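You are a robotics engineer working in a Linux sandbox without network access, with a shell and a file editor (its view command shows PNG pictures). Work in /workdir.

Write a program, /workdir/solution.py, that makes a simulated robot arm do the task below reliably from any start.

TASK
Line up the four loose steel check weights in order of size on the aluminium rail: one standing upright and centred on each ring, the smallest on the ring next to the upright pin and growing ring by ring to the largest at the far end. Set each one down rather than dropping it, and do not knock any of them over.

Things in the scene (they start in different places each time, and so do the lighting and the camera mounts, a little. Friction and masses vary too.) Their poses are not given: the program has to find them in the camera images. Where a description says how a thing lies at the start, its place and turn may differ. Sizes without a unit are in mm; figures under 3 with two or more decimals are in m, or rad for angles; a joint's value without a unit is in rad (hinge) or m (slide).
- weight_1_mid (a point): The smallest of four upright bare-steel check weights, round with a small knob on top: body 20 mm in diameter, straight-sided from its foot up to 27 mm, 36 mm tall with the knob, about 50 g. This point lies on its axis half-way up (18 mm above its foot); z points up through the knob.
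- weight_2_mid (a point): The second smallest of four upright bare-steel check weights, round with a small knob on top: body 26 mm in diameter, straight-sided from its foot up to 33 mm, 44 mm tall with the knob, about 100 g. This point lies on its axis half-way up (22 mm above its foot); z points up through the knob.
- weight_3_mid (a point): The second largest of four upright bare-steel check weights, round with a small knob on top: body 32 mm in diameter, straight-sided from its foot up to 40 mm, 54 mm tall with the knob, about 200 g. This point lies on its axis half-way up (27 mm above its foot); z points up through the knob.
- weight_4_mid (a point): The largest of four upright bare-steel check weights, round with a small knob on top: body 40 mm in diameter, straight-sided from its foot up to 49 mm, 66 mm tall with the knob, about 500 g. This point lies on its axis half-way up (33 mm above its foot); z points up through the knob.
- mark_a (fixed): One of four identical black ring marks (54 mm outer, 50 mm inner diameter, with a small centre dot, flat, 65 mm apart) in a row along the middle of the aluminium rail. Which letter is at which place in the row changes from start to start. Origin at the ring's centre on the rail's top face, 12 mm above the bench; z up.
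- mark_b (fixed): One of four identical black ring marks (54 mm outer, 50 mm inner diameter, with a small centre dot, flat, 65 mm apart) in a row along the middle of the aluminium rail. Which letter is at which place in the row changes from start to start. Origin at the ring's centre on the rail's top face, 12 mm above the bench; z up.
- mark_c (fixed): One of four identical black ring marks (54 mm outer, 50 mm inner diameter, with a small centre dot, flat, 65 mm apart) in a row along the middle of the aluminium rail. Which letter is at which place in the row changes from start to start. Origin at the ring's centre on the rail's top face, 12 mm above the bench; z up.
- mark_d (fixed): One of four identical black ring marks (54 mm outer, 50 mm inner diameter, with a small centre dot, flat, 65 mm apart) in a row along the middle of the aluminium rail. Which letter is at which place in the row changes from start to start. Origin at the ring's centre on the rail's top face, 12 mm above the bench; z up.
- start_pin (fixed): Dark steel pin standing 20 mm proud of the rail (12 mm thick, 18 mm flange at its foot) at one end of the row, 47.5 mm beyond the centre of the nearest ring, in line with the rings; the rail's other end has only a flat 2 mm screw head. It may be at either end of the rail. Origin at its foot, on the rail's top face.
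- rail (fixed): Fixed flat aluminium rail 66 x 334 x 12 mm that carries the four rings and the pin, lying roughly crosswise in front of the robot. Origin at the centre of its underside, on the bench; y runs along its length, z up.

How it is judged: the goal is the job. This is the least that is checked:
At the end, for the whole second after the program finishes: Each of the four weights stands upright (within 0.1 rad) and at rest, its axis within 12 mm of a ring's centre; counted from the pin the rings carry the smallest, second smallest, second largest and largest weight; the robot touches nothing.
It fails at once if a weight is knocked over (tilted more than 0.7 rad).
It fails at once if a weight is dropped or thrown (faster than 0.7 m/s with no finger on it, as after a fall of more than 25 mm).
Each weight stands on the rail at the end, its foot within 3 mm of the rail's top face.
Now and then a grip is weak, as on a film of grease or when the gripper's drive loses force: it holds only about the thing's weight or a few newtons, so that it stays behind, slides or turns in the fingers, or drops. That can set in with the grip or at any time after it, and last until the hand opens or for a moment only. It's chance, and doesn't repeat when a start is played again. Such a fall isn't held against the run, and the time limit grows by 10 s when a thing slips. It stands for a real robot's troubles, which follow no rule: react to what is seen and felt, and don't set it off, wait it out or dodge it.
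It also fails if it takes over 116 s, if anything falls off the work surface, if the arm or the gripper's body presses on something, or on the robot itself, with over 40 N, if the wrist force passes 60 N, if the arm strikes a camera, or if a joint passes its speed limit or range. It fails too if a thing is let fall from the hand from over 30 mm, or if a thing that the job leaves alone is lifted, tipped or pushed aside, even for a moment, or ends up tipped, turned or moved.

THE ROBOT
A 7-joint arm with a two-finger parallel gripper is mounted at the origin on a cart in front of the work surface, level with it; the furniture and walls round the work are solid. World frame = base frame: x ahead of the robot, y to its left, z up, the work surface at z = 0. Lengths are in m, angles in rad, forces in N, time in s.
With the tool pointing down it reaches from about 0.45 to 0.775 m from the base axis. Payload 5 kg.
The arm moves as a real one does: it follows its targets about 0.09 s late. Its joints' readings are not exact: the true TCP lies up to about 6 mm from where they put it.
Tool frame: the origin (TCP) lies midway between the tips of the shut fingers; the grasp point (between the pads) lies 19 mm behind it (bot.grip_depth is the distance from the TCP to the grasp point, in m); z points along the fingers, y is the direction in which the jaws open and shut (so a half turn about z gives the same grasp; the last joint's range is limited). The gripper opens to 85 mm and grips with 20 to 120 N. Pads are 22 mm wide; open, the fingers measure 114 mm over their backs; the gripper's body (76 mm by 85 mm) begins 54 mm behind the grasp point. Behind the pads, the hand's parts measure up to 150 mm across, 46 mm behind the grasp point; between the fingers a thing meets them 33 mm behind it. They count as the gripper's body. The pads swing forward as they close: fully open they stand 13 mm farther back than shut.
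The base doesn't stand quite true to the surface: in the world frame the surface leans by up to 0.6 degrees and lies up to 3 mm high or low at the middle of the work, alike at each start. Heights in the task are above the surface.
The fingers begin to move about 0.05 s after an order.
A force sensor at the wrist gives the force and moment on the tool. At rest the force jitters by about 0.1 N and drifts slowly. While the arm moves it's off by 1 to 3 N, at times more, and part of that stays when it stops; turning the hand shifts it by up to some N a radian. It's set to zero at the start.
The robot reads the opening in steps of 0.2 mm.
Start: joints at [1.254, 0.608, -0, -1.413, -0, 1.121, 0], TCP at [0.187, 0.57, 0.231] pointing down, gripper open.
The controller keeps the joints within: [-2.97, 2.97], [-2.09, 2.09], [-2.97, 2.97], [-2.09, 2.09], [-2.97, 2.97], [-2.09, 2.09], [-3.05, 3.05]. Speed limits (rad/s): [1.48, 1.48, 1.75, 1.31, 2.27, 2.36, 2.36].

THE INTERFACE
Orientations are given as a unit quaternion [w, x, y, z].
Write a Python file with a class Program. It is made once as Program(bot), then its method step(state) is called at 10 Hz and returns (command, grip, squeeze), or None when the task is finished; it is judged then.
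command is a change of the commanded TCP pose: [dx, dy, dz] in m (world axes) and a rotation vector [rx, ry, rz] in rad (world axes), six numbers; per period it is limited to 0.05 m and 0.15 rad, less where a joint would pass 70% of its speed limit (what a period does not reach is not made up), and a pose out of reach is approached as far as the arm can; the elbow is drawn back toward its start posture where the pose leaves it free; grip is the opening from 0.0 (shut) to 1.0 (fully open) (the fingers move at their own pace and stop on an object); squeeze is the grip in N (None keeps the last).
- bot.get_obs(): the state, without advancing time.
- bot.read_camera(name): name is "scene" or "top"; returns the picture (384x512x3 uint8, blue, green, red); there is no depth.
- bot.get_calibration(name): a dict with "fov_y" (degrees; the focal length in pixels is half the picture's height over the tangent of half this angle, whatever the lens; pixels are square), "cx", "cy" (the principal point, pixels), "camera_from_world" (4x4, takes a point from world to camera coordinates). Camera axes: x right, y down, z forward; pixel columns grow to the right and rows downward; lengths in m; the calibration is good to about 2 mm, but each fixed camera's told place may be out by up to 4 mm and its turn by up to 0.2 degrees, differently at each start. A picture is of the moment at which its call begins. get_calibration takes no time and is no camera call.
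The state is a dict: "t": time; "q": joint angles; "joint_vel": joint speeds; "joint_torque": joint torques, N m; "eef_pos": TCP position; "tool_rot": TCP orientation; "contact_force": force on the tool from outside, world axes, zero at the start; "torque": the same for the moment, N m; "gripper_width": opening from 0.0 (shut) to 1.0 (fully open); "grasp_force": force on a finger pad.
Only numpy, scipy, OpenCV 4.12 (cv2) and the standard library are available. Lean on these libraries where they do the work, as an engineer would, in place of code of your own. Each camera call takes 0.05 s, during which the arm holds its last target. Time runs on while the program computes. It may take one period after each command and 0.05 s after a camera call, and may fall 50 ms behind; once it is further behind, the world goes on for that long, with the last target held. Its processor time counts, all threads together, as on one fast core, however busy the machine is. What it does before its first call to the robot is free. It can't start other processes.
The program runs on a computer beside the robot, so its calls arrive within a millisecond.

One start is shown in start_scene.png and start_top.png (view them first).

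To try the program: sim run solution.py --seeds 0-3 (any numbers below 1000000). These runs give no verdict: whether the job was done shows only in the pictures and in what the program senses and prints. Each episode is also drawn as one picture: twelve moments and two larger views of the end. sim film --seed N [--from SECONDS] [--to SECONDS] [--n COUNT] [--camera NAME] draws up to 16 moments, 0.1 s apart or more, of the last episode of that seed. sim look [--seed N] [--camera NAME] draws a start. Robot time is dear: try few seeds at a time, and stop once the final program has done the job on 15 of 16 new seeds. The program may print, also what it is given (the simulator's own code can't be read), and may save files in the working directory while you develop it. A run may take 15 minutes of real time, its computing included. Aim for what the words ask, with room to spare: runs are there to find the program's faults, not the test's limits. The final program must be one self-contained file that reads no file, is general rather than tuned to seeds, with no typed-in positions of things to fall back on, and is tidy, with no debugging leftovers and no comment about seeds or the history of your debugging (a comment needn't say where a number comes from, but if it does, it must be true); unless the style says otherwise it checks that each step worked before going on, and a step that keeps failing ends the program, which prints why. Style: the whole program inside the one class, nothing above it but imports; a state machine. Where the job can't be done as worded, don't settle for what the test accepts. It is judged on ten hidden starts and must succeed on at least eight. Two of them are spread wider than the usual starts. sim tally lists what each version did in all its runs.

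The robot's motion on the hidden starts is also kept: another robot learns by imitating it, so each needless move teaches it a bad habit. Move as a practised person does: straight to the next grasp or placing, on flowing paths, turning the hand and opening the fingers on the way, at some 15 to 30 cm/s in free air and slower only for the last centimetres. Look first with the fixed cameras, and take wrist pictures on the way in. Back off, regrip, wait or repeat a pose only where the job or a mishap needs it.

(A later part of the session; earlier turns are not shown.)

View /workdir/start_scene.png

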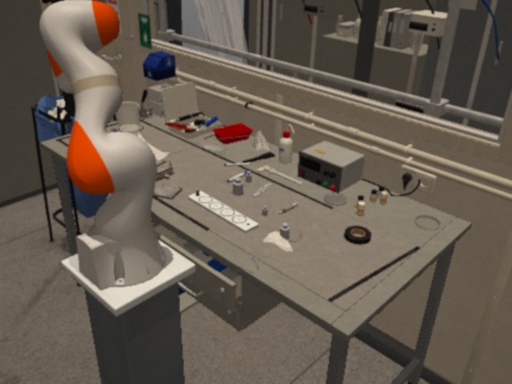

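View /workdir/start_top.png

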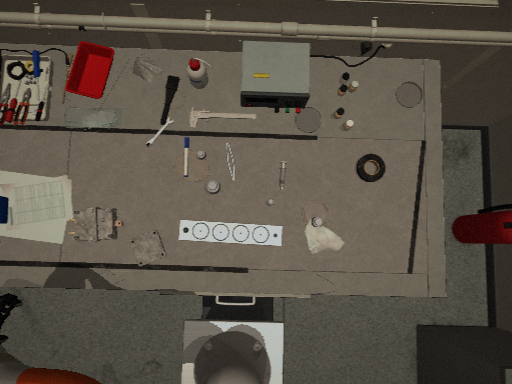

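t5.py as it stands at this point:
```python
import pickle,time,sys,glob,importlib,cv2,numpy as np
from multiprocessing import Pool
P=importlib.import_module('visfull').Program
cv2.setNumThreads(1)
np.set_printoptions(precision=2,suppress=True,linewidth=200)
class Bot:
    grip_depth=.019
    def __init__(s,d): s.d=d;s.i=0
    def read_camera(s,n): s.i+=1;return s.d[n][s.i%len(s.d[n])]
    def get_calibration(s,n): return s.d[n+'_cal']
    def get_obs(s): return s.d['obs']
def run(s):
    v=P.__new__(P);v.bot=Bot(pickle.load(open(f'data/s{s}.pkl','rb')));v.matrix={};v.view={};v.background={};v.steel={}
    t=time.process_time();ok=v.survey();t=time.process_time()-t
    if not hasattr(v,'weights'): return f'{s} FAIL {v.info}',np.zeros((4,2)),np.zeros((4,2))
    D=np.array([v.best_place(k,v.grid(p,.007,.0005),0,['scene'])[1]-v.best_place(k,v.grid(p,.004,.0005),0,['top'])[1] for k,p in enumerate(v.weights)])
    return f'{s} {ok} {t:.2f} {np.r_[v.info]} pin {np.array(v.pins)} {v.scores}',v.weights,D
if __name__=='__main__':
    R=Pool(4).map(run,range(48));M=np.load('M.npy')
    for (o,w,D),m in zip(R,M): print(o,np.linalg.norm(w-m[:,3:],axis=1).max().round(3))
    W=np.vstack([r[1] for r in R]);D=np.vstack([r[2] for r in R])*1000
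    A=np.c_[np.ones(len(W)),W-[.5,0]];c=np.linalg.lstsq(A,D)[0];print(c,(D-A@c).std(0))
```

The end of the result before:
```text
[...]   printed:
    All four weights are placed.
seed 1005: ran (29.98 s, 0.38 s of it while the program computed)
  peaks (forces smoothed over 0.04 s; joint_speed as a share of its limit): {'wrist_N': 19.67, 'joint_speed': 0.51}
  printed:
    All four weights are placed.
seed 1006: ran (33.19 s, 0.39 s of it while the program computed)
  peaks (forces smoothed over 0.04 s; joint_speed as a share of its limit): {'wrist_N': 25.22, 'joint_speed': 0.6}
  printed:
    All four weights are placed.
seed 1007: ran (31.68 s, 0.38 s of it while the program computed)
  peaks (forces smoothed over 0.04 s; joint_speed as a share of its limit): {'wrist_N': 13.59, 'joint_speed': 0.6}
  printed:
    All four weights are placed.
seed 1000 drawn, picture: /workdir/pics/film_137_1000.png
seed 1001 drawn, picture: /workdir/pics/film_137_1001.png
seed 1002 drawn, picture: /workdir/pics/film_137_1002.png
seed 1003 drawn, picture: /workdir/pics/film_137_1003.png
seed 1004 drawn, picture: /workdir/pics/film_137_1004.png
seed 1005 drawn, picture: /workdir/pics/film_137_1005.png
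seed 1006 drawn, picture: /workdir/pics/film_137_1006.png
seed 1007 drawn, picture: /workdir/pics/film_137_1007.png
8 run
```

```bash
cd /workdir; sim run solution.py --seeds 1008-1015 | grep -v drawn; python3 - <<'E'
import cv2,glob,numpy as np
T=[]
for s in range(1000,1016):
    im=cv2.imread(sorted(glob.glob(f'pics/film_*_{s}.png'))[-1])[-450:]
    a=cv2.resize(im[190:330,180:390],(390,260),interpolation=cv2.INTER_CUBIC);b=cv2.resize(im[185:292,785:945],(390,260),interpolation=cv2.INTER_CUBIC)
    T.append(cv2.putText(cv2.convertScaleAbs(np.hstack([a,b]),alpha=1.3),str(s),(5,20),0,.7,(0,255,255),2))
for j in(0,1): cv2.imwrite(f'pics/end{j}.png',np.vstack([np.hstack(T[i:i+2]) for i in range(8*j,8*j+8,2)]))
E
sim tally
```

View /workdir/pics/end0.png

View /workdir/pics/end1.png

```text
seed 1008: ran (29.49 s, 0.39 s of it while the program computed)
  peaks (forces smoothed over 0.04 s; joint_speed as a share of its limit): {'wrist_N': 20.23, 'joint_speed': 0.6}
  printed:
    All four weights are placed.
seed 1009: ran (29.27 s, 0.47 s of it while the program computed)
  peaks (forces smoothed over 0.04 s; joint_speed as a share of its limit): {'wrist_N': 18.8, 'joint_speed': 0.59}
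  printed:
    All four weights are placed.
seed 1010: ran (29.64 s, 0.44 s of it while the program computed)
  peaks (forces smoothed over 0.04 s; joint_speed as a share of its limit): {'wrist_N': 17.31, 'joint_speed': 0.59}
  printed:
    All four weights are placed.
seed 1011: ran (29.75 s, 0.45 s of it while the program computed)
  peaks (forces smoothed over 0.04 s; joint_speed as a share of its limit): {'wrist_N': 23.0, 'joint_speed': 0.6}
  printed:
    All four weights are placed.
seed 1012: ran (33.27 s, 0.38 s of it while the program computed)
  peaks (forces smoothed over 0.04 s; joint_speed as a share of its limit): {'wrist_N': 16.83, 'joint_speed': 0.59}
  printed:
    All four weights are placed.
seed 1013: ran (28.7 s, 0.4 s of it while the program computed)
  peaks (forces smoothed over 0.04 s; joint_speed as a share of its limit): {'wrist_N': 10.76, 'joint_speed': 0.6}
  printed:
    All four weights are placed.
seed 1014: ran (30.52 s, 0.42 s of it while the program computed)
  peaks (forces smoothed over 0.04 s; joint_speed as a share of its limit): {'wrist_N': 12.69, 'joint_speed': 0.6}
  printed:
    All four weights are placed.
seed 1015: ran (31.67 s, 0.97 s of it while the program computed)
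  peaks (forces smoothed over 0.04 s; joint_speed as a share of its limit): {'wrist_N': 19.23, 'joint_speed': 0.59}
  printed:
    All four weights are placed.
8 run
version 1, grab.py: 2 runs, on seeds 0-1; peak wrist force 0 N, highest fall 0 mm, largest shift of a thing to be left alone 0 mm
version 2, grab.py: 94 runs, on seeds 2-95; peak wrist force 0 N, highest fall 0 mm, largest shift of a thing to be left alone 0 mm
version 3, exp1.py: 2 runs, on seeds 0-1; peak wrist force 62 N, highest fall 0 mm, largest shift of a thing to be left alone 0 mm
version 4, exp1.py: 1 runs, on seeds 0; peak wrist force 31 N, highest fall 0 mm, largest shift of a thing to be left alone 0 mm
version 5, exp1.py: 3 runs, on seeds 1-3; peak wrist force 59 N, highest fall 0 mm, largest shift of a thing to be left alone 0 mm
version 6, dev.py: 4 runs, on seeds 4-7; peak wrist force 41 N, highest fall 0 mm, largest shift of a thing to be left alone 0 mm
version 7, dev.py: 19 runs, on seeds 8-15,25-27,30-31,40-45; peak wrist force 46 N, highest fall 0 mm, largest shift of a thing to be left alone 0 mm
version 8, inj.py: 4 runs, on seeds 90-92,94; peak wrist force 25 N, highest fall 0 mm, largest shift of a thing to be left alone 3 mm
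version 9, solution.py as it stands: 16 runs, on seeds 1000-1015; peak wrist force 25 N, highest fall 0 mm, largest shift of a thing to be left alone 0 mm
```

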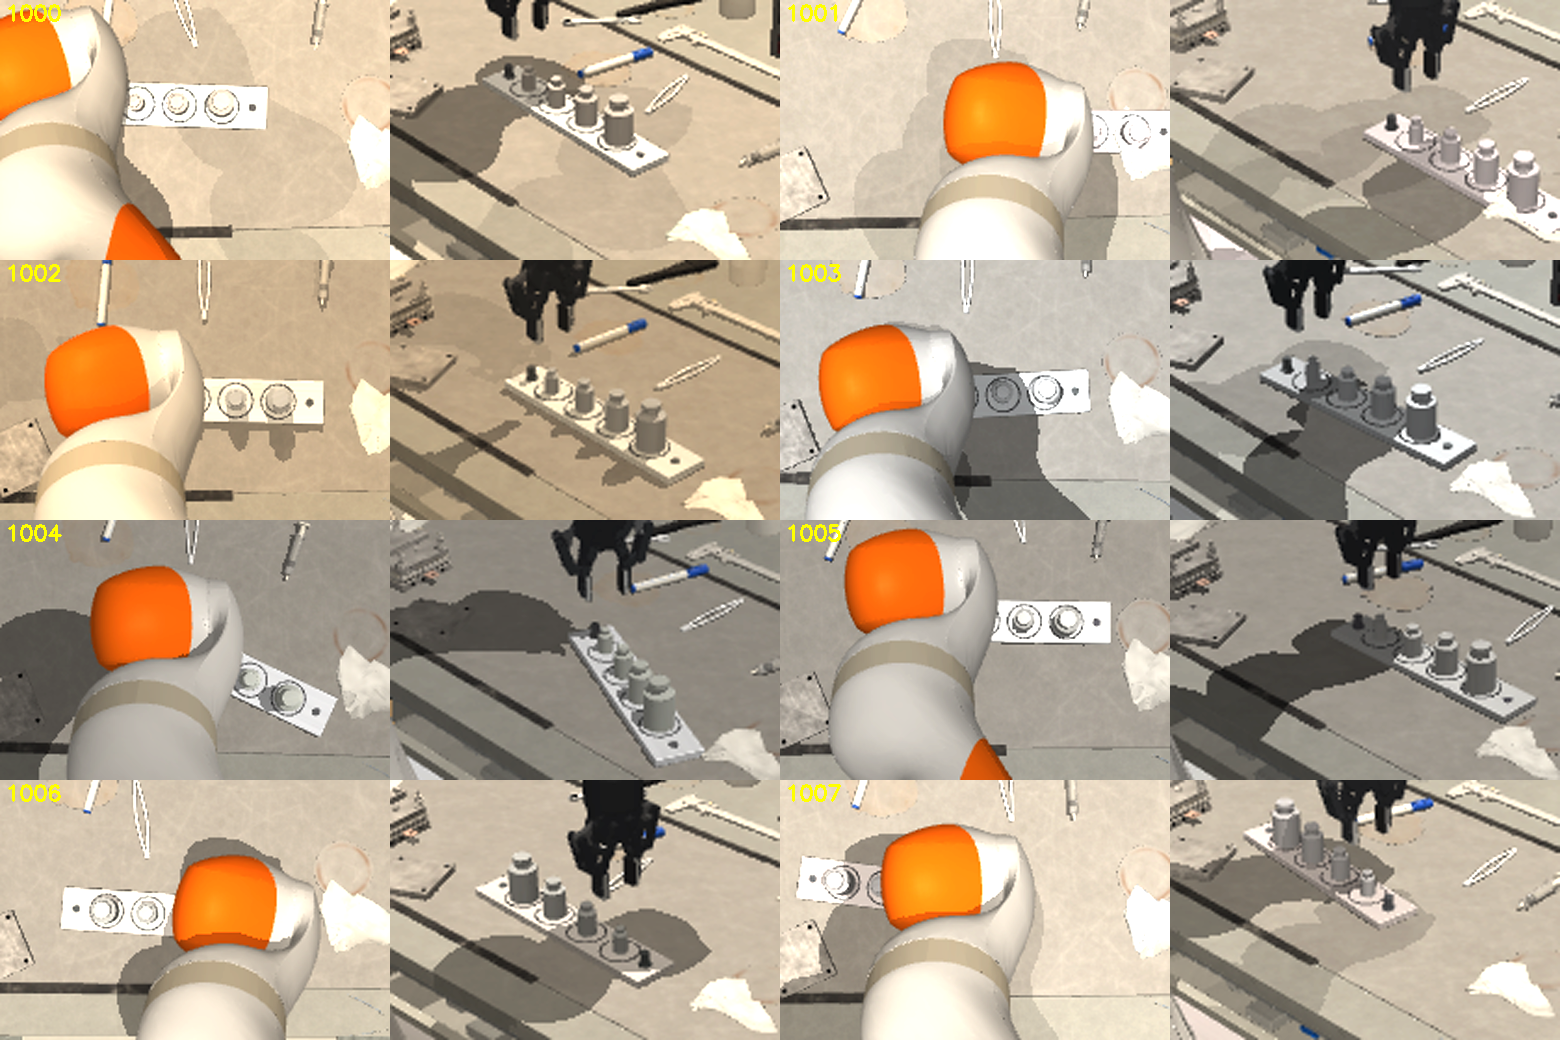

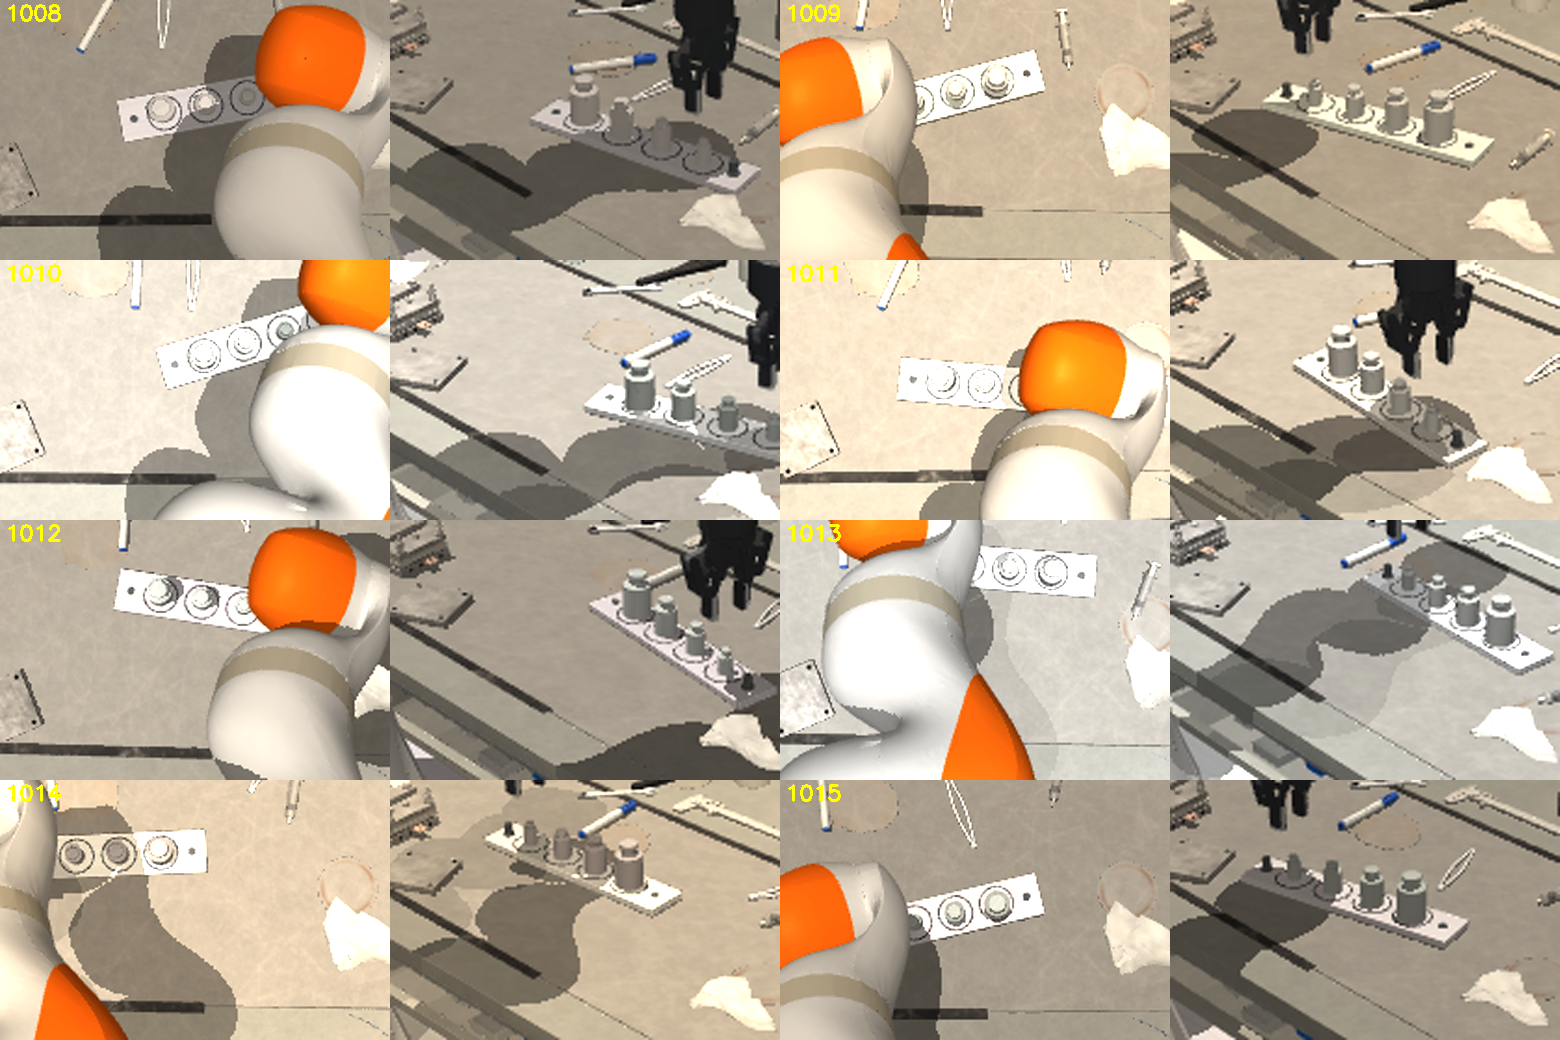

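```bash
cd /workdir; cat > t10.py <<'E'
import pickle,numpy as np,cv2,solution
from t5 import Bot
T=[]
for s,key in((90,'511_-128'),(91,'505_60'),(92,'440_125'),(94,'462_10')):
    d=pickle.load(open(f'data/s{s}.pkl','rb'));v=solution.Program(Bot(d));v.step(d['obs'])
    r=pickle.load(open(f'data/r{key}.pkl','rb'));prev=''
    for tag,p,g,o in r['log']:
        if tag!=prev and tag in('release','grip'):
            k=v.k=int(np.argmin(abs(np.array(v.RADIUS)*2+(.024 if tag=='release' else .016)-g)));xy=p[:2]-v.hand_offset
            if tag=='release': v.weights[k]=xy
            if not v.support(xy): print(s,'%.1f'%o['t'],tag,k,xy.round(3),'weight gap %.0f hand gap %.0f'%(1000*(np.linalg.norm(v.clutter[:,:2]-xy,axis=1).min()-v.RADIUS[k]),1000*v.hand_clearance(xy,p[3:],v.GRIP_AT[k],v.RADIUS[k]+.012,v.clutter)[0]),('allowed now' if v.room_at(xy) else 'REJECTED now') if tag=='release' else '')
        prev=tag
    a,b=r['pics'][0][2],r['pics'][-2][2]
    T.append(np.hstack([cv2.resize(x[120:250,140:350],None,fx=2.6,fy=2.6,interpolation=cv2.INTER_CUBIC) for x in(a,b,np.clip(128+2*(b.astype(int)-a),0,255).astype('uint8'))]))
cv2.imwrite('pics/z.png',np.vstack(T))
E
python3 t10.py
```

View /workdir/pics/z.png

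```text
90 3.4 grip 3 [0.55 0.23] weight gap 54 hand gap 100 
90 8.0 release 0 [0.53 0.18] weight gap 44 hand gap 19 allowed now
90 8.3 grip 3 [0.53 0.18] weight gap 34 hand gap 100 
90 14.8 grip 2 [ 0.66 -0.24] weight gap 38 hand gap 26 
90 19.6 release 0 [ 0.6  -0.16] weight gap 30 hand gap 11 REJECTED now
90 24.3 grip 2 [ 0.6  -0.16] weight gap 24 hand gap 5 
90 31.0 grip 1 [0.56 0.06] weight gap 7 hand gap 4 
90 37.6 grip 0 [ 0.65 -0.13] weight gap 48 hand gap 40 
90 41.8 release 0 [ 0.59 -0.13] weight gap 33 hand gap 5 REJECTED now
90 46.7 grip 0 [ 0.59 -0.13] weight gap 33 hand gap 12 
91 4.8 grip 3 [ 0.56 -0.28] weight gap 65 hand gap 100 
91 12.4 grip 2 [0.56 0.22] weight gap 73 hand gap 74 
91 22.4 grip 1 [0.7  0.13] weight gap 51 hand gap 37 
91 29.1 grip 0 [ 0.69 -0.2 ] weight gap 51 hand gap 47 
91 33.2 release 0 [ 0.66 -0.14] weight gap 29 hand gap 0 REJECTED now
91 38.3 grip 0 [ 0.66 -0.14] weight gap 29 hand gap 13 
92 4.8 grip 3 [ 0.57 -0.27] weight gap 76 hand gap 100 
92 8.3 release 0 [ 0.54 -0.23] weight gap 53 hand gap 25 REJECTED now
92 8.9 grip 3 [ 0.54 -0.23] weight gap 43 hand gap 100 
92 15.3 grip 2 [0.55 0.2 ] weight gap 45 hand gap 22 
92 19.8 release 0 [0.52 0.16] weight gap 37 hand gap 9 allowed now
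92 24.6 grip 2 [0.52 0.15] weight gap 31 hand gap 14 
92 31.1 grip 1 [ 0.62 -0.14] weight gap 31 hand gap 17 
92 37.6 grip 0 [0.52 0.05] weight gap 42 hand gap 15 
94 3.5 grip 3 [0.58 0.13] weight gap 13 hand gap 100 
94 7.7 release 0 [0.55 0.08] weight gap 33 hand gap 15 allowed now
94 8.2 grip 3 [0.55 0.08] weight gap 23 hand gap 100 
94 15.4 grip 2 [0.69 0.03] weight gap 31 hand gap 24 
94 20.3 release 0 [ 0.56 -0.04] weight gap 26 hand gap -1 REJECTED now
94 24.9 grip 2 [ 0.56 -0.04] weight gap 22 hand gap 14 
94 31.5 grip 1 [0.59 0.23] weight gap 22 hand gap 14 
94 38.2 grip 0 [ 0.51 -0.22] weight gap 20 hand gap 11 
94 42.4 release 0 [ 0.51 -0.15] weight gap 58 hand gap 29 allowed now
94 47.0 grip 0 [ 0.51 -0.15] weight gap 56 hand gap 26
```

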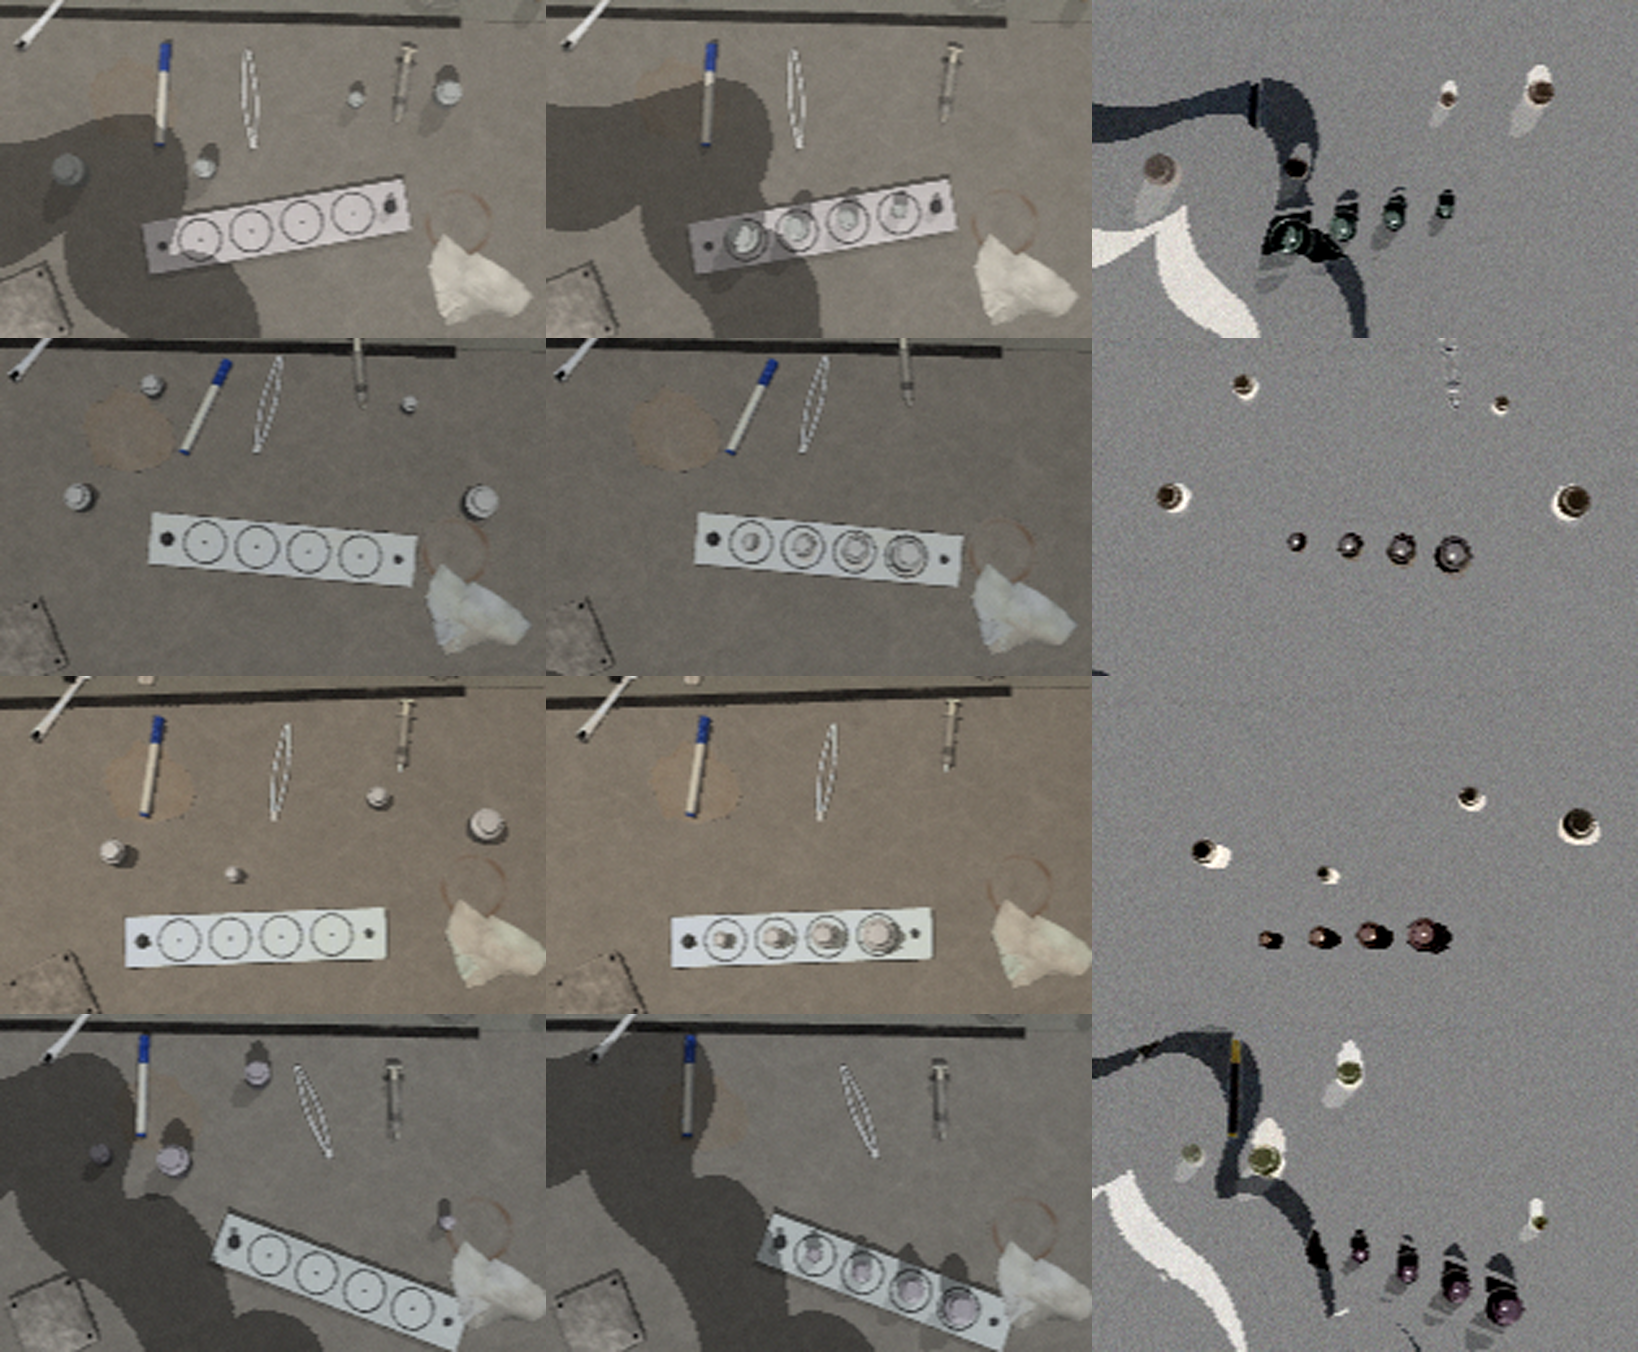

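```bash
cd /workdir; cat > t11.py <<'E'
import pickle,numpy as np,solution
from scipy.spatial.transform import Rotation as R
from t5 import Bot
for mode in('weak','behind','slack','moment','drop','bump','always'):
    d=pickle.load(open('data/s0.pkl','rb'));v=solution.Program(Bot(d));o=dict(d['obs']);print('--',mode);mx=0
    for i in range(1200):
        r=v.step(o)
        if r is None: break
        c,g,_=r;assert np.all(np.isfinite(c));mx=max(mx,np.linalg.norm(c[:3]));o=dict(o);o['t']+=.2
        o['eef_pos']=o['eef_pos']+c[:3];o['tool_rot']=(R.from_rotvec(c[3:])*R.from_quat(o['tool_rot'],scalar_first=True)).as_quat(scalar_first=True)
        D=(2*v.RADIUS[v.k]-.001)/.085;bad=v.k==3 and (v.tries[3]==1 or mode=='always');car=v.state==v.carry;f=20;F=0
        if bad and (mode in('weak','always') or car and (mode=='slack' and v.ticks>6 or mode=='moment' and 6<v.ticks<10)): f=2
        if bad and car and (mode=='behind' and v.ticks>2 or mode=='drop' and v.ticks>7): D=0
        if bad and mode=='bump' and v.state==v.reach and v.pose[2]<.06: F=20
        if car and v.pose[2]<v.landing[2]: F=10
        o['gripper_width']=max(g,D);o['grasp_force']=f*(g<D);o['contact_force']=np.array([0,0,F*1.])
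    print('steps',i,'max step %.3f'%mx,v.tries)
E
python3 t11.py; mkdir -p scratch; mv *.py *.sh M.npy scratch/; mv scratch/solution.py .; sim tally | tail -1; grep -n -i -e seed -e 'open(' -e pickle solution.py
```

```text
-- weak
Weight 4: weak grip, gripping again.
All four weights are placed.
steps 300 max step 0.029 [1, 1, 1, 2]
-- behind
Weight 4: stayed behind, gripping again.
All four weights are placed.
steps 305 max step 0.029 [1, 1, 1, 2]
-- slack
Weight 4: the grip has gone slack, setting it down.
All four weights are placed.
steps 337 max step 0.029 [1, 1, 1, 2]
-- moment
Weight 4: the grip has gone slack, setting it down.
All four weights are placed.
steps 309 max step 0.029 [1, 1, 1, 1]
-- drop
Weight 4: it slipped out on the way, looking for it again.
All four weights are placed.
steps 343 max step 0.029 [1, 1, 1, 2]
-- bump
Weight 4: the hand met something on its way, looking for it again.
All four weights are placed.
steps 329 max step 0.029 [1, 1, 1, 2]
-- always
Weight 4: weak grip, gripping again.
Weight 4: weak grip, gripping again.
Weight 4: weak grip, gripping again.
Weight 4: weak grip, gripping again.
Weight 4: weak grip, gripping again.
Weight 4: weak grip, gripping again.
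Stopped: weight 4 is not in place after 6 tries
steps 90 max step 0.029 [0, 0, 0, 7]
version 9, solution.py as it stands: 16 runs, on seeds 1000-1015; peak wrist force 25 N, highest fall 0 mm, largest shift of a thing to be left alone 0 mm
```

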